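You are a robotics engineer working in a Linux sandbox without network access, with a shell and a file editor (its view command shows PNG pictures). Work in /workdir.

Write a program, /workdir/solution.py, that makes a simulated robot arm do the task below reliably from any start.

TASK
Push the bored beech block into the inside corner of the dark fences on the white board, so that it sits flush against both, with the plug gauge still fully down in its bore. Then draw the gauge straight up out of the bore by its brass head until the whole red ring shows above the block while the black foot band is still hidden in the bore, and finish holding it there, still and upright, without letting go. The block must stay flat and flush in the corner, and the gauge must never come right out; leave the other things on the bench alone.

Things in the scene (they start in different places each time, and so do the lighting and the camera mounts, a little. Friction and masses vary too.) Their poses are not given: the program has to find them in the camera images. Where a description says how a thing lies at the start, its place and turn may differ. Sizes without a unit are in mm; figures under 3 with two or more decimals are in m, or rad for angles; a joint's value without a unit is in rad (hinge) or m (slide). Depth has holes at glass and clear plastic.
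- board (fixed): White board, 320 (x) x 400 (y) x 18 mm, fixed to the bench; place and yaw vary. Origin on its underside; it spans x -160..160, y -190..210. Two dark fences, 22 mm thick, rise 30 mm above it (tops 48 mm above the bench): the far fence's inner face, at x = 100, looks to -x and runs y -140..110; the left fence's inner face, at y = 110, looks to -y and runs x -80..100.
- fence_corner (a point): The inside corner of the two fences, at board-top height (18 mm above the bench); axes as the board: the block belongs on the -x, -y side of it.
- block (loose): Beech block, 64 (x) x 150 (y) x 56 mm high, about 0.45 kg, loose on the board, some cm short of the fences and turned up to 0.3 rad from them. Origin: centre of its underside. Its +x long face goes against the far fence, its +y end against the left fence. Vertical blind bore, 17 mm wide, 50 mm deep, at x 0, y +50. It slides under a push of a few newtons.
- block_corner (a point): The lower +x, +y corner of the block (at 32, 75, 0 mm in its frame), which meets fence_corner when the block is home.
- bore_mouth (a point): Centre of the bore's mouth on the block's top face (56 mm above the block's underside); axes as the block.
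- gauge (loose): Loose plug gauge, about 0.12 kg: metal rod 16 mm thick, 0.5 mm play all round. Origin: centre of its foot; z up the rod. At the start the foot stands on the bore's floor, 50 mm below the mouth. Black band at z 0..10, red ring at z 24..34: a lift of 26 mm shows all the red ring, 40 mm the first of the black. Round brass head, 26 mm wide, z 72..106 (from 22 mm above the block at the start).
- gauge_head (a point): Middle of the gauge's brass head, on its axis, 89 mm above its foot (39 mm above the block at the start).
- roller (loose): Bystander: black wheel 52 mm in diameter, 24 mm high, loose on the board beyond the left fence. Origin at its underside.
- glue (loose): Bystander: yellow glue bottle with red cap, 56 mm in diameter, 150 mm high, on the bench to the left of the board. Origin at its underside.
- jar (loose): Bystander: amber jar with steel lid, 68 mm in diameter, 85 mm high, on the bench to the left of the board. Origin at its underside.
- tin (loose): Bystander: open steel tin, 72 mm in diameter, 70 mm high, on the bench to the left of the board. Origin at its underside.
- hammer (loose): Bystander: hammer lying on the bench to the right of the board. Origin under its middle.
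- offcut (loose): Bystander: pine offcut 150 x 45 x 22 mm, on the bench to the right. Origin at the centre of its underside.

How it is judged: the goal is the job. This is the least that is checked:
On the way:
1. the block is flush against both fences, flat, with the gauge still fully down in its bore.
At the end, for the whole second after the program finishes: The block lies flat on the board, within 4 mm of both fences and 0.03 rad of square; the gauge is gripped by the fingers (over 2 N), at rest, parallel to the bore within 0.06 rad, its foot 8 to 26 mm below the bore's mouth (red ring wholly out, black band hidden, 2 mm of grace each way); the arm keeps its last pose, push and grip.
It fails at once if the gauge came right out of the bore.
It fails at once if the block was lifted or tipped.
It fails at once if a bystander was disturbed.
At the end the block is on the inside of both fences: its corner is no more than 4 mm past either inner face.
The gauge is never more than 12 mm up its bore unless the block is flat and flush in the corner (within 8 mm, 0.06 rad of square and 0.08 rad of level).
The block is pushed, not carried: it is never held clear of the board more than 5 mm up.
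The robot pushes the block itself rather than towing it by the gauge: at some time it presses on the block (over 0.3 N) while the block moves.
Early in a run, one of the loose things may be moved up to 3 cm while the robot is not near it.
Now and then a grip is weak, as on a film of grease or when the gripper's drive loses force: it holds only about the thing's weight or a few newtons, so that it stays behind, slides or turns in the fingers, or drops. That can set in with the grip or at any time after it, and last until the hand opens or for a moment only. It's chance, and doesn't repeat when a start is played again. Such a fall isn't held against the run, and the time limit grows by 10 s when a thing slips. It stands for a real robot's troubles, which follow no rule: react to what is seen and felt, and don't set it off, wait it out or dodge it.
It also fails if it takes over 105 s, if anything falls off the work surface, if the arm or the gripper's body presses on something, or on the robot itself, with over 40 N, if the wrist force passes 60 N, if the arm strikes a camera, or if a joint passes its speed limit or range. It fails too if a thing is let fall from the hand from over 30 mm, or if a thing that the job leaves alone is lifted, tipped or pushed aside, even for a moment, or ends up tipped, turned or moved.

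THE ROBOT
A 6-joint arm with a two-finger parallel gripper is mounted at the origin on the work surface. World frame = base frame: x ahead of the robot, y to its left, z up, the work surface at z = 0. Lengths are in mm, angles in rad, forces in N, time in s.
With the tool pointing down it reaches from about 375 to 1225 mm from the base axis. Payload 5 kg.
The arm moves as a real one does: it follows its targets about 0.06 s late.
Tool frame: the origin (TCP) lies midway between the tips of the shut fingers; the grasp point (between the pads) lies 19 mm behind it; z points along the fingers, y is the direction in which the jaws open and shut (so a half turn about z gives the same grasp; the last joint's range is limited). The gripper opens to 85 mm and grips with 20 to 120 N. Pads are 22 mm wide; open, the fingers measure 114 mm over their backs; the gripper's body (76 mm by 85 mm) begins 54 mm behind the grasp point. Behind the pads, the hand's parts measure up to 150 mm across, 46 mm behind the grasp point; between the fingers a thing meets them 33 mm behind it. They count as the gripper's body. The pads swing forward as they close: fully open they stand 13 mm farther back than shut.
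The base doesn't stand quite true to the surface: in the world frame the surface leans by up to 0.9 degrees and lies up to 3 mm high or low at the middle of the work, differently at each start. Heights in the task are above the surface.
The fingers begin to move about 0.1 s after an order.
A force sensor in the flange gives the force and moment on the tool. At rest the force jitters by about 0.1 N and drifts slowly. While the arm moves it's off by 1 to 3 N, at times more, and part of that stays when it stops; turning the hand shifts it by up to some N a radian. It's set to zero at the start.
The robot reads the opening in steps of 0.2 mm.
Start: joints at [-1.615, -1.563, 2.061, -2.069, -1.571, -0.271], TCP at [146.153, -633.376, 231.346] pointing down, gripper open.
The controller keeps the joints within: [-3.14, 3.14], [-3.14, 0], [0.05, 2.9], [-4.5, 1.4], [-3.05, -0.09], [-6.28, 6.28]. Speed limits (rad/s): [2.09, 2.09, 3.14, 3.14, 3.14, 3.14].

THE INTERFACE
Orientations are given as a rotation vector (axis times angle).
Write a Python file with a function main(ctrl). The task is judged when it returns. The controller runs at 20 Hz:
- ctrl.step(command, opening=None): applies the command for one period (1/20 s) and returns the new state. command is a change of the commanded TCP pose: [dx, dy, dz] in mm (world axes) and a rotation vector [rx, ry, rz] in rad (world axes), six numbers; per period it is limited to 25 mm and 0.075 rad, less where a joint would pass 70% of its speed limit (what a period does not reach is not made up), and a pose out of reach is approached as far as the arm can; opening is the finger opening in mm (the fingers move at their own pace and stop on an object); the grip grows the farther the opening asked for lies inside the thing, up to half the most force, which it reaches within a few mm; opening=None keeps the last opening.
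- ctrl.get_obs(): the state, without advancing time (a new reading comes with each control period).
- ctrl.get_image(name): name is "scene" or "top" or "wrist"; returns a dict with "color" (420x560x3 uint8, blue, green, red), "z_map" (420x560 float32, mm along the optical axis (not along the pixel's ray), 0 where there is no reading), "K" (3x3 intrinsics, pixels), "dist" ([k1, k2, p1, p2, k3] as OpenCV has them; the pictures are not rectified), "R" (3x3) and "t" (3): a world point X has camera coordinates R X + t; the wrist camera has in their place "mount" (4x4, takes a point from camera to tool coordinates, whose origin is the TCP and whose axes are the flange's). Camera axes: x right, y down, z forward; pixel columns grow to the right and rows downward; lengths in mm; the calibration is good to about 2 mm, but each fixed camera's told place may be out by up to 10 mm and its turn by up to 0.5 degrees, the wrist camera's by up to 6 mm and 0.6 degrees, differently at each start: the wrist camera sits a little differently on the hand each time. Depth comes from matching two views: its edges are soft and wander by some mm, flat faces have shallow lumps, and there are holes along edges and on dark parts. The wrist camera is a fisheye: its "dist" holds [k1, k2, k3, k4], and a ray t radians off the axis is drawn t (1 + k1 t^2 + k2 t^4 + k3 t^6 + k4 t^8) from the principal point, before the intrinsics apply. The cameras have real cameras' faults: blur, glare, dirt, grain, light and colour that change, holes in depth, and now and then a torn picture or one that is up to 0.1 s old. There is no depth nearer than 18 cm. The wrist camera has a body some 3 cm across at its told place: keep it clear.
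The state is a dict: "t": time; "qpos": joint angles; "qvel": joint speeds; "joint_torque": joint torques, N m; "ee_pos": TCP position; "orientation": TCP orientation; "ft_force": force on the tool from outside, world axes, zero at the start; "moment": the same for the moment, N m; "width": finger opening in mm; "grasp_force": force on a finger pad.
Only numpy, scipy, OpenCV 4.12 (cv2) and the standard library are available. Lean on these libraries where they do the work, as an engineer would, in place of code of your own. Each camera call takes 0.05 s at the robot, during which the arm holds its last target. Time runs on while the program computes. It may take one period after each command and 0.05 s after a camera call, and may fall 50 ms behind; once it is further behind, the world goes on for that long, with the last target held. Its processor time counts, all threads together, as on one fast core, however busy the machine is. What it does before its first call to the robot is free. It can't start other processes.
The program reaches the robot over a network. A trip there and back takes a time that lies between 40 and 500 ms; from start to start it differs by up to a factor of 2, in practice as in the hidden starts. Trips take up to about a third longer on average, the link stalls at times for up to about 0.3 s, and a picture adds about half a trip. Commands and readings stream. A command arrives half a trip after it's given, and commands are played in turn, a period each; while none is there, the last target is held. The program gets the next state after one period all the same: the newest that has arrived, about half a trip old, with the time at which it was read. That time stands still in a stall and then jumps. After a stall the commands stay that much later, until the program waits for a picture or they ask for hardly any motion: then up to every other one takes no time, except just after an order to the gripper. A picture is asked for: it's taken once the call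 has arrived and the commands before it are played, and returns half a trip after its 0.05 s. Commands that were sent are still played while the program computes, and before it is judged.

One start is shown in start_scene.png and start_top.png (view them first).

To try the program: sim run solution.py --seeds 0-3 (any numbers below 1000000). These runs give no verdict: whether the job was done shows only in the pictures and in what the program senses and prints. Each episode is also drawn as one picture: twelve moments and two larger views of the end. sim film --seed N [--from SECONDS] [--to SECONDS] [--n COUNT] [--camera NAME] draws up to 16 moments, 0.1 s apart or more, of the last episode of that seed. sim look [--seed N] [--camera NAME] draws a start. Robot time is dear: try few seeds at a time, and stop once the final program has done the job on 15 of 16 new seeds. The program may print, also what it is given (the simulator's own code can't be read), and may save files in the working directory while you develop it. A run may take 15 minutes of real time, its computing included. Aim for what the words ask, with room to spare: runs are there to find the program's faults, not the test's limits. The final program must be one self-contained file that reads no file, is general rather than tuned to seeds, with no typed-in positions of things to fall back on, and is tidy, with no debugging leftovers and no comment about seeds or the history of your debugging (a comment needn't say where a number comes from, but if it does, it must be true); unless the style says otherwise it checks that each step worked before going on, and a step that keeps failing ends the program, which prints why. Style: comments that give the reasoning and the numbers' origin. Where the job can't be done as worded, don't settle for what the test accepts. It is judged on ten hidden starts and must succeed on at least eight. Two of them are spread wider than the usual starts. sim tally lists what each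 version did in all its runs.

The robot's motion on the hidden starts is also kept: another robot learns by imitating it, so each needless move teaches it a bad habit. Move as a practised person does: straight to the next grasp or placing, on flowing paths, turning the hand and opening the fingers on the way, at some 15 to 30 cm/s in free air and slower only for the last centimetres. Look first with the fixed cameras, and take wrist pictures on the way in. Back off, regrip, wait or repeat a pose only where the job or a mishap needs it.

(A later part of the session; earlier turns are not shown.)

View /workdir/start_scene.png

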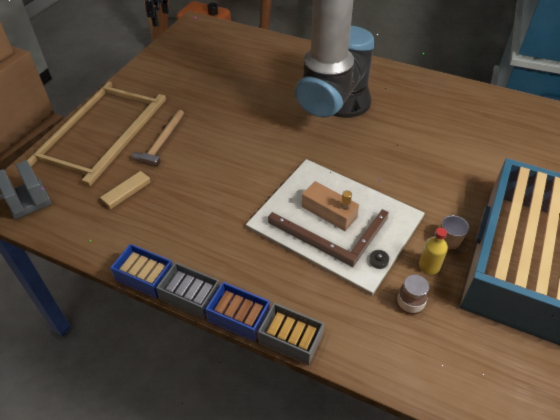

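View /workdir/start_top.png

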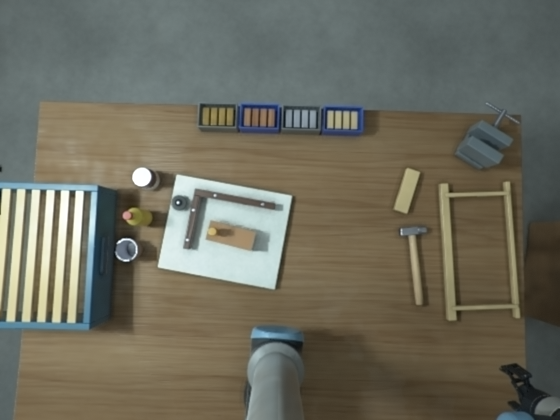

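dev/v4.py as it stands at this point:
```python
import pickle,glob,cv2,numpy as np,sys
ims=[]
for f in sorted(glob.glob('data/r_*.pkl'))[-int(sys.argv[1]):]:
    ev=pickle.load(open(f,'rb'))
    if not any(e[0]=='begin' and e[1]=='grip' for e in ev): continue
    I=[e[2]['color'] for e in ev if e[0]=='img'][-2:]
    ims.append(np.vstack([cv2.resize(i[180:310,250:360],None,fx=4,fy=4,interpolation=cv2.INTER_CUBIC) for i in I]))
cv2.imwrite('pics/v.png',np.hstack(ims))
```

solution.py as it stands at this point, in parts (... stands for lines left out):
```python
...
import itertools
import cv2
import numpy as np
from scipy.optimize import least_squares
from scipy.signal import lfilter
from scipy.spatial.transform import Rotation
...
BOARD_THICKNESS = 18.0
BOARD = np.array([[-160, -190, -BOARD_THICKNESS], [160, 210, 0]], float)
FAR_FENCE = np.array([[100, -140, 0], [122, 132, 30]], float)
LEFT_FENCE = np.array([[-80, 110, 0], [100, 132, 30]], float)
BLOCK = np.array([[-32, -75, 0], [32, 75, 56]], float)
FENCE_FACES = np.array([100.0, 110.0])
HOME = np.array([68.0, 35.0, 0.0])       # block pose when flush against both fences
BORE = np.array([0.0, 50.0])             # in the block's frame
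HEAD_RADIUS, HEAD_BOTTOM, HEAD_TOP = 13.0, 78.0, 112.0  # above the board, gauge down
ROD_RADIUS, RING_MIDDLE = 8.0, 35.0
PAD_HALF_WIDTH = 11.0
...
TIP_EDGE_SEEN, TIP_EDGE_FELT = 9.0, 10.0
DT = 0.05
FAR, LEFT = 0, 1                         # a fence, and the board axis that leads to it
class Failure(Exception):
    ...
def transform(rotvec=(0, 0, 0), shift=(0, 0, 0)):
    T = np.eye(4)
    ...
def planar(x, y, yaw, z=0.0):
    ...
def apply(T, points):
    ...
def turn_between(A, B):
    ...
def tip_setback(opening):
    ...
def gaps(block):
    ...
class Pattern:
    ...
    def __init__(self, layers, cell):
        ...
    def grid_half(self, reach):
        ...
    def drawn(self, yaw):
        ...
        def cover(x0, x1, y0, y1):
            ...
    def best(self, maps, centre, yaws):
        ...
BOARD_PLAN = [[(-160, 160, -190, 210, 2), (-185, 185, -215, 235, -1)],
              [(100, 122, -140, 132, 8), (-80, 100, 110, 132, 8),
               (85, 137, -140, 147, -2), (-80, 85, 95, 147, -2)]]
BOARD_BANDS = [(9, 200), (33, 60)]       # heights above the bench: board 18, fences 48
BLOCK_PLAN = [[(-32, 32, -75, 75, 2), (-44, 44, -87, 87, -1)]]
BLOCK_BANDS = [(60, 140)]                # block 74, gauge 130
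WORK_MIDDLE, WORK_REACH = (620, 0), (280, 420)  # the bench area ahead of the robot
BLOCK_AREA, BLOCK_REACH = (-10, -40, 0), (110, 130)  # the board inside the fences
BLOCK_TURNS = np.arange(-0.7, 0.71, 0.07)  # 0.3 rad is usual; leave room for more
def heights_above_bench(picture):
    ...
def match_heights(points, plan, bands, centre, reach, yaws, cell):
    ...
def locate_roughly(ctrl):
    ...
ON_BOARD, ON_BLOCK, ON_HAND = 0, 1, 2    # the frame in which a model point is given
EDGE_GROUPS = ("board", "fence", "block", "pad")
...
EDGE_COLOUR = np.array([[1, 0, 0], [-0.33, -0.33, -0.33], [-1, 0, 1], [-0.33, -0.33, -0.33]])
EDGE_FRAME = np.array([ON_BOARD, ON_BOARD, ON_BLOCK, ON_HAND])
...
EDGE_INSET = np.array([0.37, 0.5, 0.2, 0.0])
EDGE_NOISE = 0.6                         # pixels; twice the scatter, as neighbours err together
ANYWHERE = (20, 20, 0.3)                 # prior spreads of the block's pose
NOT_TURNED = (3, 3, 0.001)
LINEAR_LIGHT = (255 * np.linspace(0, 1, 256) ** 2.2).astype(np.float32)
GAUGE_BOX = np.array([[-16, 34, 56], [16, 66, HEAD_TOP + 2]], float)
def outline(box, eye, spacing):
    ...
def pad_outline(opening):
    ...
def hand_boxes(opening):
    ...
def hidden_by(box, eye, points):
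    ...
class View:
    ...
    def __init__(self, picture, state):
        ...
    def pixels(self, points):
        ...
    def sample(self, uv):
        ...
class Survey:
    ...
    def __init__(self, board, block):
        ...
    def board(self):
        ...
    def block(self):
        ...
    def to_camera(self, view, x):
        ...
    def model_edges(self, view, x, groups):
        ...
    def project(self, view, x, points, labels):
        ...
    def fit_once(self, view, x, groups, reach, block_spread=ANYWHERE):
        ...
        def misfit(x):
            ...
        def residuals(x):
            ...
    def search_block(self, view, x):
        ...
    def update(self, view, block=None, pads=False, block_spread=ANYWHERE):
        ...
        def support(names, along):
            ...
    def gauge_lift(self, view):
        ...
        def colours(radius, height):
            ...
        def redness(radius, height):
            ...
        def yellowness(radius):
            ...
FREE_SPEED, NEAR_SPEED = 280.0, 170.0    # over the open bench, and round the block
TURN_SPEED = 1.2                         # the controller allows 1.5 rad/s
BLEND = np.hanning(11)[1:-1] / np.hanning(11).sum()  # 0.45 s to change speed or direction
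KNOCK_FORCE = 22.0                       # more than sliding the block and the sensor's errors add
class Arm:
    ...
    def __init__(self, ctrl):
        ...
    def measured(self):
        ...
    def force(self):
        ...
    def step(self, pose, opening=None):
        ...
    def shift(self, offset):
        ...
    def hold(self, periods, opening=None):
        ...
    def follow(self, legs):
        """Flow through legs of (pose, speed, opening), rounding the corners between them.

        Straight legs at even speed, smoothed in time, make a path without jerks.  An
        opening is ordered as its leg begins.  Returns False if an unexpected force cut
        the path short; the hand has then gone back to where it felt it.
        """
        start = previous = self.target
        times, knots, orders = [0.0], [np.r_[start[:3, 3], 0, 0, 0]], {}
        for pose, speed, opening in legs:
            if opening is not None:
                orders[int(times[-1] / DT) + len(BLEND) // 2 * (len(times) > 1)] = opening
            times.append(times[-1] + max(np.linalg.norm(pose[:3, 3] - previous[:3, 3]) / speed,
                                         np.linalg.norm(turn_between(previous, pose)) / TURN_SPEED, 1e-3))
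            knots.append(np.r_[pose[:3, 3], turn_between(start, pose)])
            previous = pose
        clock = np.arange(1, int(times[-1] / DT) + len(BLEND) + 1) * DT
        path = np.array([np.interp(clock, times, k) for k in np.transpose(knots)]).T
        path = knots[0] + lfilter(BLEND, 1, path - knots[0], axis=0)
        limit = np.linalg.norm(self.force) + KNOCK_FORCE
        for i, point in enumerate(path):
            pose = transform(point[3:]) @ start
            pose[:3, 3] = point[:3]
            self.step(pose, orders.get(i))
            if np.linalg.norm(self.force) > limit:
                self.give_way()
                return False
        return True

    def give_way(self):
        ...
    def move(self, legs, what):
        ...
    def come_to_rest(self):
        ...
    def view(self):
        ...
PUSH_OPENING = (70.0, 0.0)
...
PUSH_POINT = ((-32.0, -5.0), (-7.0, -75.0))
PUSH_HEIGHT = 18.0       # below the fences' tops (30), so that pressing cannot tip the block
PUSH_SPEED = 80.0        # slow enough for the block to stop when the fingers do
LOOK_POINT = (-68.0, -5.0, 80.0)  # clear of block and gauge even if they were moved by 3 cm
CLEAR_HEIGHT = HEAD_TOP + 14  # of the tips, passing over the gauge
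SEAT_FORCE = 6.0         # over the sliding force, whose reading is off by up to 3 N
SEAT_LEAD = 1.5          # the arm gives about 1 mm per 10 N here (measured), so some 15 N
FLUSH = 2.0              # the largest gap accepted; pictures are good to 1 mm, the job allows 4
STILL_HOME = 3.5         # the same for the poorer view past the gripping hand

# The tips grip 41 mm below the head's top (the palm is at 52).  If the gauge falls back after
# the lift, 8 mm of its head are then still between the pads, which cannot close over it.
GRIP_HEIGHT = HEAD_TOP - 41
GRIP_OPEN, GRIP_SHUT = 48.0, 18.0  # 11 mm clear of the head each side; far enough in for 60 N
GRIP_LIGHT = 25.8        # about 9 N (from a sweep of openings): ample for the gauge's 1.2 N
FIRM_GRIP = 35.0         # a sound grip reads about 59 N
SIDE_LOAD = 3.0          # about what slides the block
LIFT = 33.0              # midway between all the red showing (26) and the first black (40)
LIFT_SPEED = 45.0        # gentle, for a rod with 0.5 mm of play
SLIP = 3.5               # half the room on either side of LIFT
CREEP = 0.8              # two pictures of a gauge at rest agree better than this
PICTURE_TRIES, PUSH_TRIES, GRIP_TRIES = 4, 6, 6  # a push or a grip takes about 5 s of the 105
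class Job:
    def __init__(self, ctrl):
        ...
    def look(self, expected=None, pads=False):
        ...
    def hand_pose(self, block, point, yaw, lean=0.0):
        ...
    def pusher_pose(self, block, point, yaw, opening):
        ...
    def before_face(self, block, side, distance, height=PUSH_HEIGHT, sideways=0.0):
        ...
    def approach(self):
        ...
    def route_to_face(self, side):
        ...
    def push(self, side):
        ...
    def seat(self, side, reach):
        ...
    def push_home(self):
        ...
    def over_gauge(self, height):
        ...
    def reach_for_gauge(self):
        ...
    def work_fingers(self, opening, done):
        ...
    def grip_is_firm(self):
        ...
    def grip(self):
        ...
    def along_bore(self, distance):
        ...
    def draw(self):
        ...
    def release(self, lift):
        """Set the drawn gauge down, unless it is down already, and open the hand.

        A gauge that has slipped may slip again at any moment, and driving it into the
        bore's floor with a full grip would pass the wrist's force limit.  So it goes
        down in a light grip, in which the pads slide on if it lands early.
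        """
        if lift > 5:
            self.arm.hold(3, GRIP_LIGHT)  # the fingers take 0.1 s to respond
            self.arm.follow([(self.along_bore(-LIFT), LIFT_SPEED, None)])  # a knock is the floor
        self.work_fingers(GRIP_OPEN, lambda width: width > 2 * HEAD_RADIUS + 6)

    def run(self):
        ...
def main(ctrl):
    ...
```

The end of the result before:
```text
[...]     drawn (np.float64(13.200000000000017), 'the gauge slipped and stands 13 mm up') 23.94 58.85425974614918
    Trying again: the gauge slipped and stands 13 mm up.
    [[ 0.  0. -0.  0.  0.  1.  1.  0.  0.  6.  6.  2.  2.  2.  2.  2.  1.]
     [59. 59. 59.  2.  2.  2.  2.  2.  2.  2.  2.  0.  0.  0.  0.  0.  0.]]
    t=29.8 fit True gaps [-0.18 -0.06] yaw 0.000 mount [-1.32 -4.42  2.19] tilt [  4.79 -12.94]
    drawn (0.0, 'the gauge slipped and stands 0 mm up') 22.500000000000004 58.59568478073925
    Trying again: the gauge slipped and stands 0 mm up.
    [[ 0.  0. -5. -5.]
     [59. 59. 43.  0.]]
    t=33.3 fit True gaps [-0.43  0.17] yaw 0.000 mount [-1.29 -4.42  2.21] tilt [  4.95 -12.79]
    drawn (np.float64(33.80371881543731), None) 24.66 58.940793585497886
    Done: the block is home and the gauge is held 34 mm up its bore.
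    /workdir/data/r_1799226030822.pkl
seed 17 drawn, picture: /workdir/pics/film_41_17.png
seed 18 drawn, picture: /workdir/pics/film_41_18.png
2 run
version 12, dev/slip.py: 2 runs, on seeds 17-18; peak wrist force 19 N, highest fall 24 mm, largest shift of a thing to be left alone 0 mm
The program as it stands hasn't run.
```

```bash
cd /workdir; python3 - <<'E'
s=open('solution.py').read()
def rep(a,b):
    global s
    assert s.count(a)==1,(s.count(a),a)
    s=s.replace(a,b)
rep("GRIP_LIGHT = 25.8        # about 9 N (from a sweep of openings): ample for the gauge's 1.2 N\n",
"""# Openings that ease the grip to about 10 N (measured), ample for the gauge's 1.2 N.  Ordered in
# one jump, the last of them leaves almost no grip.
GRIP_EASING = (24.5, 24.8, 25.1, 25.3, 25.5, 25.6, 25.7)
""")
rep('''            self.arm.hold(3, GRIP_LIGHT)  # the fingers take 0.1 s to respond
''','''            for opening in GRIP_EASING:
                self.arm.hold(1, opening)
''')
open('solution.py','w').write(s)
t=open('dev/slip.py').read(); tail=t[t.index("_n={'draw':0}"):].replace("{3:8,4:19}","{3:8}")
open('dev/slip.py','w').write(s+"\n"+tail)
E
sed -n 509p solution.py; sim run dev/slip.py --seeds 17-18 | grep -v ' fit True'; sim tally | tail -2
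```

```text
                                         np.linalg.norm(turn_between(previous, pose)) / TURN_SPEED, 1e-3))
seed 17: ran (31.52 s, 0.17 s of it while the program computed)
  peaks (forces smoothed over 0.04 s; joint_speed as a share of its limit): {'wrist_N': 18.74, 'joint_speed': 0.52}
  printed:
    drawn (np.float64(29.745632207802334), None) 24.66 60.73712057799639
    dropped 22.500000000000004 58.579660803079605
    Trying again: injected drop after the pictures.
    [[-0. -0.  0. -4. -5. -5. -4. -4. -2. -2. -1. -1.  1.  1.  1.  1.  0.  0. -5.]
     [59. 59. 59. 14.  5.  2.  1.  1.  1.  1.  2.  2.  2.  3.  3.  3.  3.  3.  0.]]
    drawn (np.float64(34.7215109534699), None) 24.66 58.81093577016145
    Trying again: injected weak grip, gauge still up.
    [[ 0.  0. -0. -0.  0.  0.  0.  0.  0.  0.  1.  0.  1.  0.  1.  1.  3.  2.  2.]
     [59. 59. 59. 30. 11.  4.  2.  2.  2.  2.  2.  2.  2.  2.  2.  2.  2.  0.  0.]]
    drawn (np.float64(14.600000000000016), 'the gauge slipped and stands 15 mm up') 23.94 58.860494595137425
    Trying again: the gauge slipped and stands 15 mm up.
    [[-0. -0.  0.  0.  0. -0. -0. -0.  0.  1.  1.  8. 12. 15. 19. 20. 20. 20.  2.]
     [59. 59. 38. 21.  8.  3.  1.  1.  1.  1.  1.  3.  5.  7.  8.  9.  9.  9.  0.]]
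    drawn (np.float64(33.8866439264952), None) 24.66 58.8170704483332
    Done: the block is home and the gauge is held 34 mm up its bore.
    /workdir/data/r_1799226124189.pkl
seed 18: ran (32.18 s, 0.16 s of it while the program computed)
  peaks (forces smoothed over 0.04 s; joint_speed as a share of its limit): {'wrist_N': 20.39, 'joint_speed': 0.56}
  printed:
    drawn (np.float64(32.95750427896374), None) 24.66 58.78953243198339
    dropped 22.500000000000004 58.60328276641667
    Trying again: injected drop after the pictures.
    [[ 0.  0.  0. -3. -4. -4. -1. -1. -0.  1.  4.  5.  5.  6.  7.  7.  7.  7. -4.]
     [59. 59. 59. 14.  6.  2.  1.  2.  2.  3.  3.  4.  4.  5.  5.  5.  5.  5.  0.]]
    drawn (np.float64(34.05641132799704), None) 24.66 58.894679804798216
    Trying again: injected weak grip, gauge still up.
    [[ 0.  0.  0.  0.  0.  0.  0.  1.  2.  1.  1.  1.  1.  1.  0.  0.  4.  3.  2.]
     [59. 59. 59. 39. 19.  8.  5.  5.  5.  5.  5.  5.  5.  5.  5.  5.  5.  5.  0.]]
    drawn (np.float64(13.200000000000017), 'the gauge slipped and stands 13 mm up') 23.94 58.872511480003595
    Trying again: the gauge slipped and stands 13 mm up.
    [[-0. -0. -0. -0. -0. -0. -0. -0. -0. -1. -0. 11. 14. 18. 20. 22. 21. 21.  1.]
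     [59. 59. 36. 20. 10.  4.  3.  3.  3.  3.  3.  5.  7.  8.  9. 10. 10. 10.  0.]]
    drawn (np.float64(34.34676739859631), None) 24.66 58.79943554056808
    Done: the block is home and the gauge is held 34 mm up its bore.
    /workdir/data/r_1799226124716.pkl
seed 17 drawn, picture: /workdir/pics/film_43_17.png
seed 18 drawn, picture: /workdir/pics/film_43_18.png
2 run
version 13, dev/slip.py: 2 runs, on seeds 17-18; peak wrist force 20 N, highest fall 15 mm, largest shift of a thing to be left alone 0 mm
The program as it stands hasn't run.
```

```bash
cd /workdir; python3 - <<'E'
s=open('solution.py').read()
def rep(a,b):
    global s
    assert s.count(a)==1,(s.count(a),a)
    s=s.replace(a,b)
rep("""# Openings that ease the grip to about 10 N (measured), ample for the gauge's 1.2 N.  Ordered in
# one jump, the last of them leaves almost no grip.
""","""# Openings that ease the grip off, in steps lest the fingers overshoot.  Measured: a few newtons
# are left, which carry the gauge's 1.2 N, and the pads slide on its head at about 20 N at most.
""")
rep('''            times.append(times[-1] + max(np.linalg.norm(pose[:3, 3] - previous[:3, 3]) / speed,
                                         np.linalg.norm(turn_between(previous, pose)) / TURN_SPEED, 1e-3))
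''','''            length = np.linalg.norm(pose[:3, 3] - previous[:3, 3])
            angle = np.linalg.norm(turn_between(previous, pose))
            times.append(times[-1] + max(length / speed, angle / TURN_SPEED, 1e-3))
''')
open('solution.py','w').write(s)
E
sed -n '/^# =.*The job/,/^class Job/p;/def grip_is_firm/,$p' solution.py; sim run solution.py --seeds 200-207 | grep -v drawn,
```

```text
# ================================ The job ================================

# Two fingers 70 mm apart steer the long face; shut, they fit beside the fence for the end.
PUSH_OPENING = (70.0, 0.0)
# Where the tips meet the block, in its frame.  On the long face, a little away from the
# gauge; on the end, off centre so that the block's nose is turned into the far fence.
PUSH_POINT = ((-32.0, -5.0), (-7.0, -75.0))
PUSH_HEIGHT = 18.0       # below the fences' tops (30), so that pressing cannot tip the block
PUSH_SPEED = 80.0        # slow enough for the block to stop when the fingers do
LOOK_POINT = (-68.0, -5.0, 80.0)  # clear of block and gauge even if they were moved by 3 cm
CLEAR_HEIGHT = HEAD_TOP + 14  # of the tips, passing over the gauge
SEAT_FORCE = 6.0         # over the sliding force, whose reading is off by up to 3 N
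SEAT_LEAD = 1.5          # the arm gives about 1 mm per 10 N here (measured), so some 15 N
FLUSH = 2.0              # the largest gap accepted; pictures are good to 1 mm, the job allows 4
STILL_HOME = 3.5         # the same for the poorer view past the gripping hand

# The tips grip 41 mm below the head's top (the palm is at 52).  If the gauge falls back after
# the lift, 8 mm of its head are then still between the pads, which cannot close over it.
GRIP_HEIGHT = HEAD_TOP - 41
GRIP_OPEN, GRIP_SHUT = 48.0, 18.0  # 11 mm clear of the head each side; far enough in for 60 N
# Openings that ease the grip off, in steps lest the fingers overshoot.  Measured: a few newtons
# are left, which carry the gauge's 1.2 N, and the pads slide on its head at about 20 N at most.
GRIP_EASING = (24.5, 24.8, 25.1, 25.3, 25.5, 25.6, 25.7)
FIRM_GRIP = 35.0         # a sound grip reads about 59 N
SIDE_LOAD = 3.0          # about what slides the block
LIFT = 33.0              # midway between all the red showing (26) and the first black (40)
LIFT_SPEED = 45.0        # gentle, for a rod with 0.5 mm of play
SLIP = 3.5               # half the room on either side of LIFT
CREEP = 0.8              # two pictures of a gauge at rest agree better than this
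PICTURE_TRIES, PUSH_TRIES, GRIP_TRIES = 4, 6, 6  # a push or a grip takes about 5 s of the 105


class Job:
    def grip_is_firm(self):
        return self.arm.state["grasp_force"] > FIRM_GRIP

    def grip(self):
        """Close on the head and let the hand settle on the bore's axis.  True if it holds."""
        arm = self.arm
        zero = self.work_fingers(GRIP_SHUT, lambda width: width < 2 * HEAD_RADIUS + 6)
        deadline = arm.state["t"] + 0.5  # by the readings' clock, which stands still in a stall
        while not self.grip_is_firm() and arm.state["t"] < deadline:
            arm.hold(1)
        # A side load would make the rod bind and lift the block.  The arm gives under
        # it, so moving the target to where the hand has been pushed lets it die away.
        for _ in range(int(3 / DT)):
            if np.linalg.norm((arm.force - zero)[:2]) < SIDE_LOAD:
                break
            arm.shift(np.clip(arm.state["ee_pos"] - arm.target[:3, 3], -0.2, 0.2) * (1, 1, 0))
        return self.grip_is_firm()

    def along_bore(self, distance):
        return transform(shift=self.survey.board[:3, 2] * distance) @ self.arm.target

    def draw(self):
        """Raise the gripped gauge; returns its lift and what went wrong, if anything."""
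        self.arm.move([(self.along_bore(LIFT), LIFT_SPEED, None)], "drawing the gauge")
        self.arm.come_to_rest()
        lift = None
        # Look until two pictures running agree: a weak grip may be letting it creep.
        for _ in range(PICTURE_TRIES):
            view = self.arm.view()
            if lift is None:
                # Little of the block shows past the hand: enough for its place, not its turn.
                self.survey.update(view, HOME, block_spread=NOT_TURNED)
                gap = gaps(self.survey.block).max()
                if gap < STILL_HOME:
                    self.survey.block[:] = HOME
            before, lift = lift, self.survey.gauge_lift(view)
            if before is not None and abs(lift - before) < CREEP:
                break
        else:
            return lift, "the gauge keeps sliding in the fingers"
        if gap >= STILL_HOME:
            return lift, f"the block has moved {gap:.1f} mm out of the corner"
        if abs(lift - LIFT) > SLIP:
            return lift, f"the gauge slipped and stands {lift:.0f} mm up"
        if not self.grip_is_firm():
            return lift, "the grip has gone weak"
        return lift, None

    def release(self, lift):
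        """Set the drawn gauge down, unless it is down already, and open the hand.

        A gauge that has slipped may slip again at any moment, and driving it into the
        bore's floor with a full grip would pass the wrist's force limit.  So it goes
        down in a light grip, in which the pads slide on if it lands early.
        """
        if lift > 5:
            for opening in GRIP_EASING:
                self.arm.hold(1, opening)
            self.arm.follow([(self.along_bore(-LIFT), LIFT_SPEED, None)])  # a knock is the floor
        self.work_fingers(GRIP_OPEN, lambda width: width > 2 * HEAD_RADIUS + 6)

    def run(self):
        self.approach()
        self.push_home()
        self.reach_for_gauge()
        for tries_left in reversed(range(GRIP_TRIES)):
            lift, trouble = self.draw() if self.grip() else (0, "the grip is weak")
            if trouble is None:
                print(f"Done: the block is home and the gauge is held {lift:.0f} mm up its bore.")
                return
            if not tries_left:
                raise Failure(trouble)
            # A fresh grip is surer than lifting farther with one that has slipped.
            print(f"Trying again: {trouble}.")
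            self.release(lift)
            if gaps(self.survey.block).max() > FLUSH:
                self.arm.move([(self.over_gauge(CLEAR_HEIGHT), PUSH_SPEED, None)], "leaving the gauge")
                self.arm.come_to_rest()
                self.push_home()
                self.reach_for_gauge()
            else:
                self.arm.move([(self.over_gauge(GRIP_HEIGHT), PUSH_SPEED, None)], "regripping")


def main(ctrl):
    try:
        Job(ctrl).run()
    except Failure as failure:
        print("Stopped:", failure)
seed 200: ran (17.02 s, 0.17 s of it while the program computed)
  peaks (forces smoothed over 0.04 s; joint_speed as a share of its limit): {'wrist_N': 18.89, 'joint_speed': 0.55}
  printed:
    Done: the block is home and the gauge is held 33 mm up its bore.
seed 201: ran (17.44 s, 0.17 s of it while the program computed)
  peaks (forces smoothed over 0.04 s; joint_speed as a share of its limit): {'wrist_N': 17.23, 'joint_speed': 0.53}
  printed:
    Done: the block is home and the gauge is held 33 mm up its bore.
seed 202: ran (23.14 s, 0.18 s of it while the program computed)
  peaks (forces smoothed over 0.04 s; joint_speed as a share of its limit): {'wrist_N': 17.96, 'joint_speed': 0.54}
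  printed:
    Trying again: the grip has gone weak.
    Done: the block is home and the gauge is held 34 mm up its bore.
seed 203: ran (18.02 s, 0.17 s of it while the program computed)
  peaks (forces smoothed over 0.04 s; joint_speed as a share of its limit): {'wrist_N': 18.95, 'joint_speed': 0.53}
  printed:
    Done: the block is home and the gauge is held 33 mm up its bore.
seed 204: ran (18.64 s, 0.18 s of it while the program computed)
  peaks (forces smoothed over 0.04 s; joint_speed as a share of its limit): {'wrist_N': 19.8, 'joint_speed': 0.56}
  printed:
    Done: the block is home and the gauge is held 34 mm up its bore.
seed 205: ran (18.08 s, 0.19 s of it while the program computed)
  peaks (forces smoothed over 0.04 s; joint_speed as a share of its limit): {'wrist_N': 17.22, 'joint_speed': 0.5}
  printed:
    Done: the block is home and the gauge is held 33 mm up its bore.
seed 206: ran (16.68 s, 0.19 s of it while the program computed)
  peaks (forces smoothed over 0.04 s; joint_speed as a share of its limit): {'wrist_N': 15.65, 'joint_speed': 0.52}
  printed:
    Done: the block is home and the gauge is held 34 mm up its bore.
seed 207: ran (29.07 s, 0.17 s of it while the program computed)
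  peaks (forces smoothed over 0.04 s; joint_speed as a share of its limit): {'wrist_N': 16.99, 'joint_speed': 0.52}
  printed:
    Trying again: the grip has gone weak.
    Trying again: the gauge slipped and stands 0 mm up.
    Trying again: the gauge slipped and stands 0 mm up.
    Done: the block is home and the gauge is held 35 mm up its bore.
8 run
```

```bash
cd /workdir; sim run solution.py --seeds 208-215 | grep -v drawn,; sim tally | tail -1; python3 - <<'E'
import cv2,numpy as np,glob,os
ims=[]
for s in range(200,216):
    f=max(glob.glob('pics/film_*_%d.png'%s),key=os.path.getmtime); c=cv2.imread(f)[675+185:675+295,260:370]
    c=cv2.resize(c,None,fx=3.4,fy=3.4,interpolation=cv2.INTER_CUBIC); cv2.putText(c,str(s),(5,25),0,.8,(255,0,0),2); ims.append(c)
cv2.imwrite('pics/v.png',np.vstack([np.hstack(ims[i:i+4]) for i in range(0,16,4)]))
E
```

View /workdir/pics/v.png

```text
seed 208: ran (17.93 s, 0.19 s of it while the program computed)
  peaks (forces smoothed over 0.04 s; joint_speed as a share of its limit): {'wrist_N': 16.55, 'joint_speed': 0.53}
  printed:
    Done: the block is home and the gauge is held 34 mm up its bore.
seed 209: ran (29.26 s, 0.19 s of it while the program computed)
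  peaks (forces smoothed over 0.04 s; joint_speed as a share of its limit): {'wrist_N': 19.34, 'joint_speed': 0.56}
  printed:
    Trying again: the block has moved 5.8 mm out of the corner.
    Done: the block is home and the gauge is held 34 mm up its bore.
seed 210: ran (17.34 s, 0.19 s of it while the program computed)
  peaks (forces smoothed over 0.04 s; joint_speed as a share of its limit): {'wrist_N': 16.42, 'joint_speed': 0.51}
  printed:
    Done: the block is home and the gauge is held 34 mm up its bore.
seed 211: ran (17.77 s, 0.18 s of it while the program computed)
  peaks (forces smoothed over 0.04 s; joint_speed as a share of its limit): {'wrist_N': 18.11, 'joint_speed': 0.51}
  printed:
    Done: the block is home and the gauge is held 33 mm up its bore.
seed 212: ran (17.15 s, 0.17 s of it while the program computed)
  peaks (forces smoothed over 0.04 s; joint_speed as a share of its limit): {'wrist_N': 18.35, 'joint_speed': 0.51}
  printed:
    Done: the block is home and the gauge is held 34 mm up its bore.
seed 213: ran (18.37 s, 0.17 s of it while the program computed)
  peaks (forces smoothed over 0.04 s; joint_speed as a share of its limit): {'wrist_N': 18.35, 'joint_speed': 0.57}
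  printed:
    Done: the block is home and the gauge is held 33 mm up its bore.
seed 214: ran (17.91 s, 0.17 s of it while the program computed)
  peaks (forces smoothed over 0.04 s; joint_speed as a share of its limit): {'wrist_N': 18.89, 'joint_speed': 0.58}
  printed:
    Done: the block is home and the gauge is held 33 mm up its bore.
seed 215: ran (17.37 s, 0.16 s of it while the program computed)
  peaks (forces smoothed over 0.04 s; joint_speed as a share of its limit): {'wrist_N': 19.18, 'joint_speed': 0.47}
  printed:
    Done: the block is home and the gauge is held 34 mm up its bore.
8 run
version 14, solution.py as it stands: 16 runs, on seeds 200-215; peak wrist force 20 N, highest fall 0 mm, largest shift of a thing to be left alone 0 mm
```

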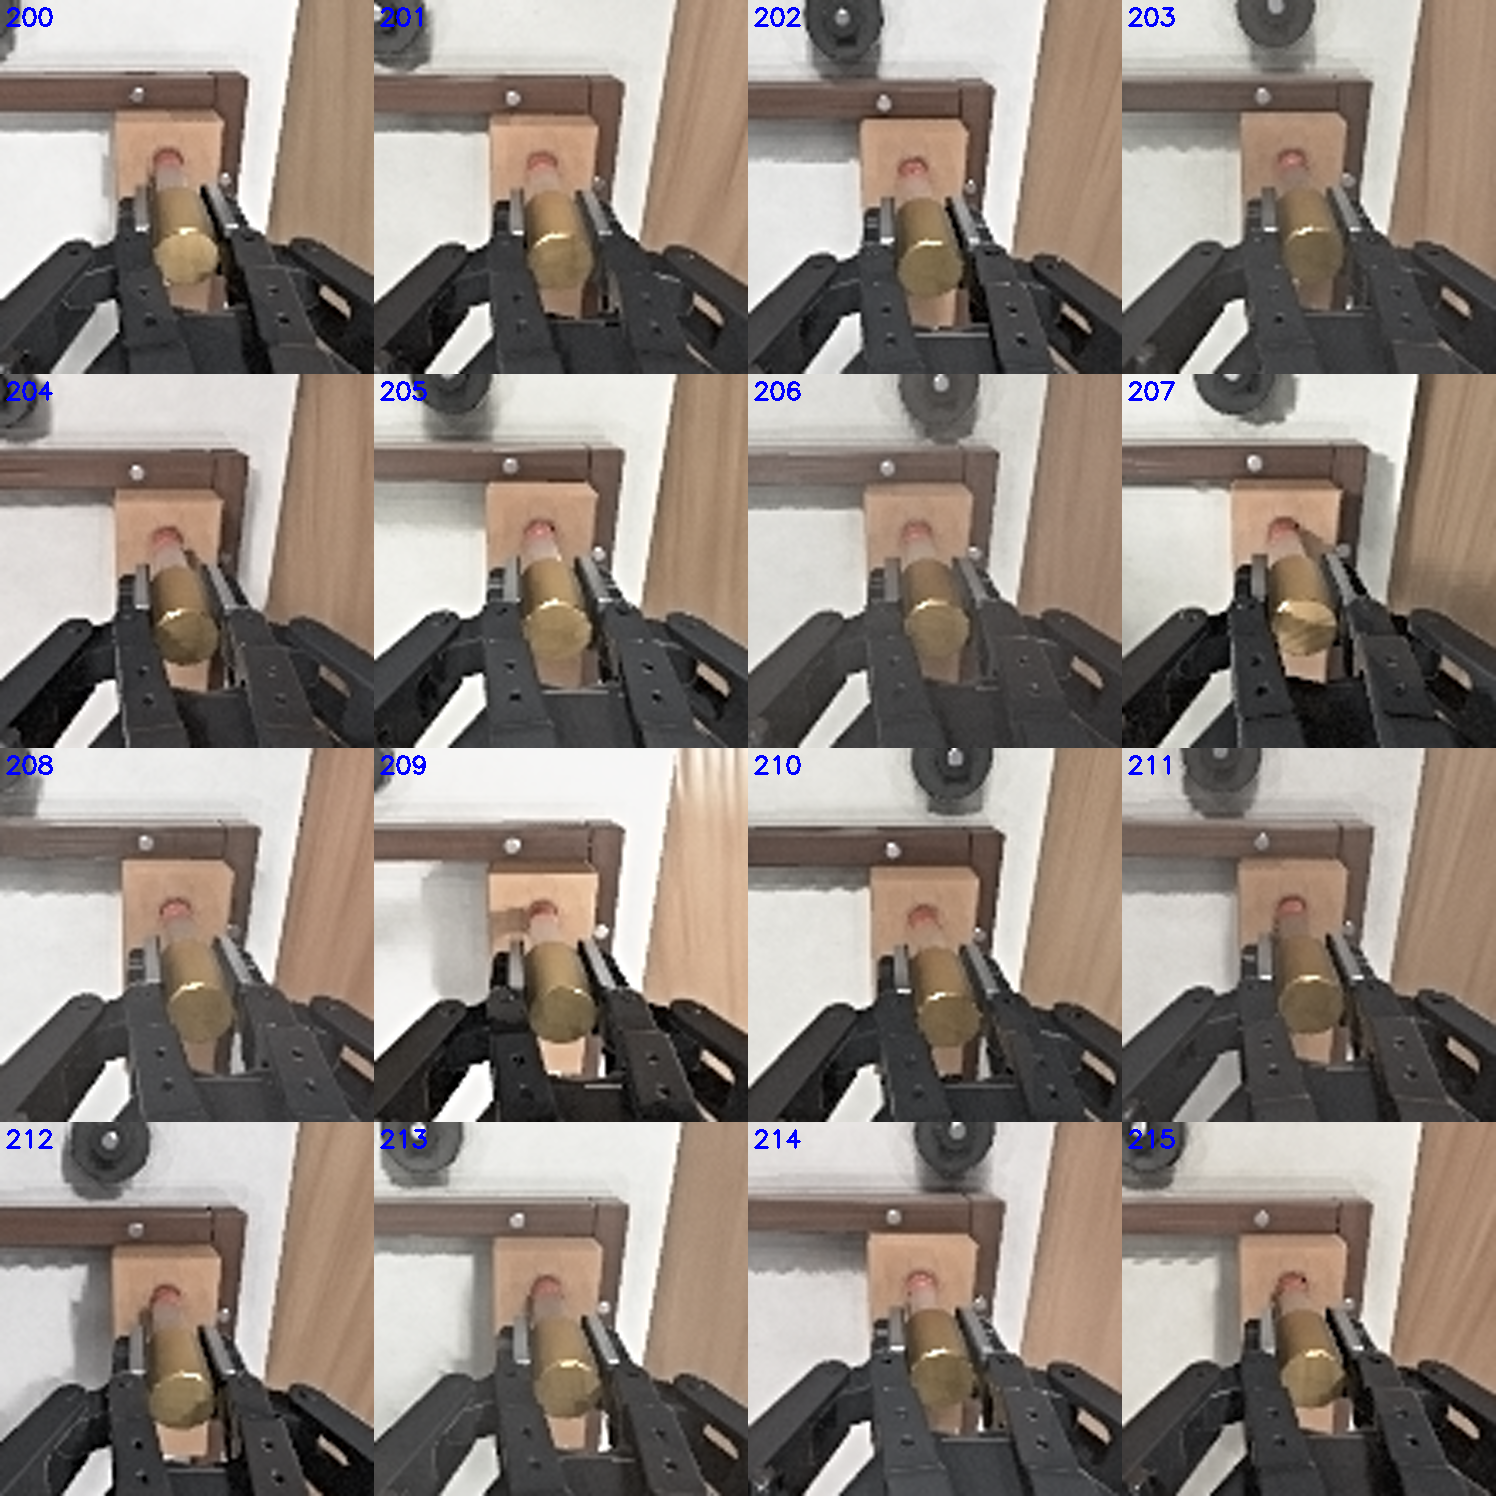

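```bash
cd /workdir; sim film --seed 209 --from 13.5 --to 17.4 --n 4 --camera wrist; cp pics/part_*_209.png /tmp/a.png; sim film --seed 209 --from 28.3 --to 29.2 --n 4 --camera wrist; ls -t pics/part_*209*; python3 - <<'E'
import cv2,glob,os,numpy as np
a=cv2.imread('/tmp/a.png'); b=cv2.imread(max(glob.glob('pics/part_*_209.png'),key=os.path.getmtime)); print(a.shape,b.shape)
cv2.imwrite('pics/v.png',np.vstack([a,b]))
E
```

View /workdir/pics/v.png

```text
picture: /workdir/pics/part_1_209.png
picture: /workdir/pics/part_2_209.png
pics/part_2_209.png
pics/part_1_209.png
(900, 1200, 3) (900, 1200, 3)
```

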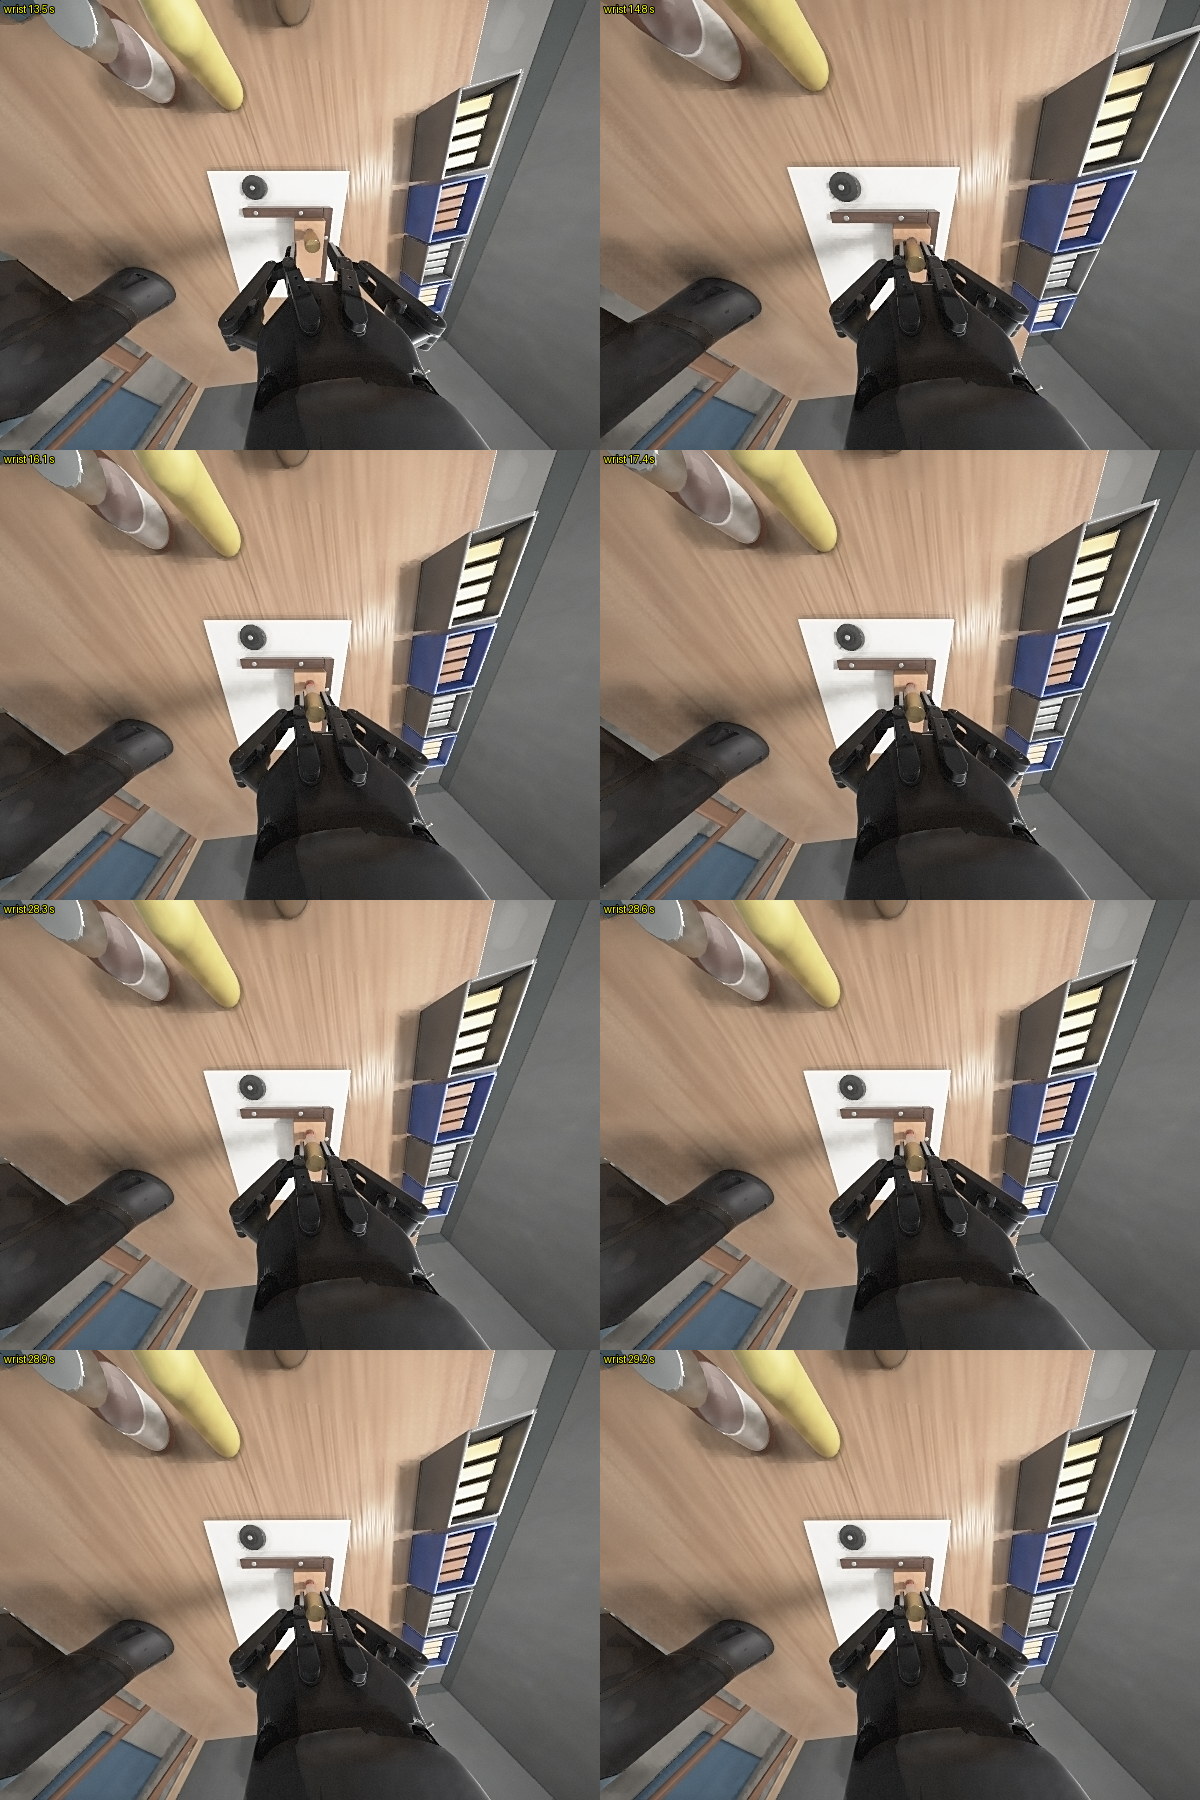

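```bash
cd /workdir; python3 - <<'E'
import cv2,numpy as np
v=cv2.imread('pics/v.png',0).astype(np.float32)
a=v[450:900,0:600]; b=v[900:1350,0:600]
for name,(y0,y1,x0,x1) in dict(block_corner=(216,238,288,332),left_fence=(203,222,236,290)).items():
    M=np.eye(2,3,dtype=np.float32)
    _,M=cv2.findTransformECC(a[y0:y1,x0:x1].copy(),b[y0:y1,x0:x1].copy(),M,cv2.MOTION_TRANSLATION,(3,100,1e-6),None,1)
    print(name,'shift px',M[:,2].round(2))
E
grep -nE "print\(|open\(|pickle|seed|debug|TODO" solution.py; grep -nE "^(import|from)" solution.py; sim tally | tail -1
```

```text
block_corner shift px [-0.43 -0.43]
left_fence shift px [-0.19 -0.15]
822:                print(f"Done: the block is home and the gauge is held {lift:.0f} mm up its bore.")
827:            print(f"Trying again: {trouble}.")
842:        print("Stopped:", failure)
12:import itertools
14:import cv2
15:import numpy as np
16:from scipy.optimize import least_squares
17:from scipy.signal import lfilter
18:from scipy.spatial.transform import Rotation
version 14, solution.py as it stands: 16 runs, on seeds 200-215; peak wrist force 20 N, highest fall 0 mm, largest shift of a thing to be left alone 0 mm
```

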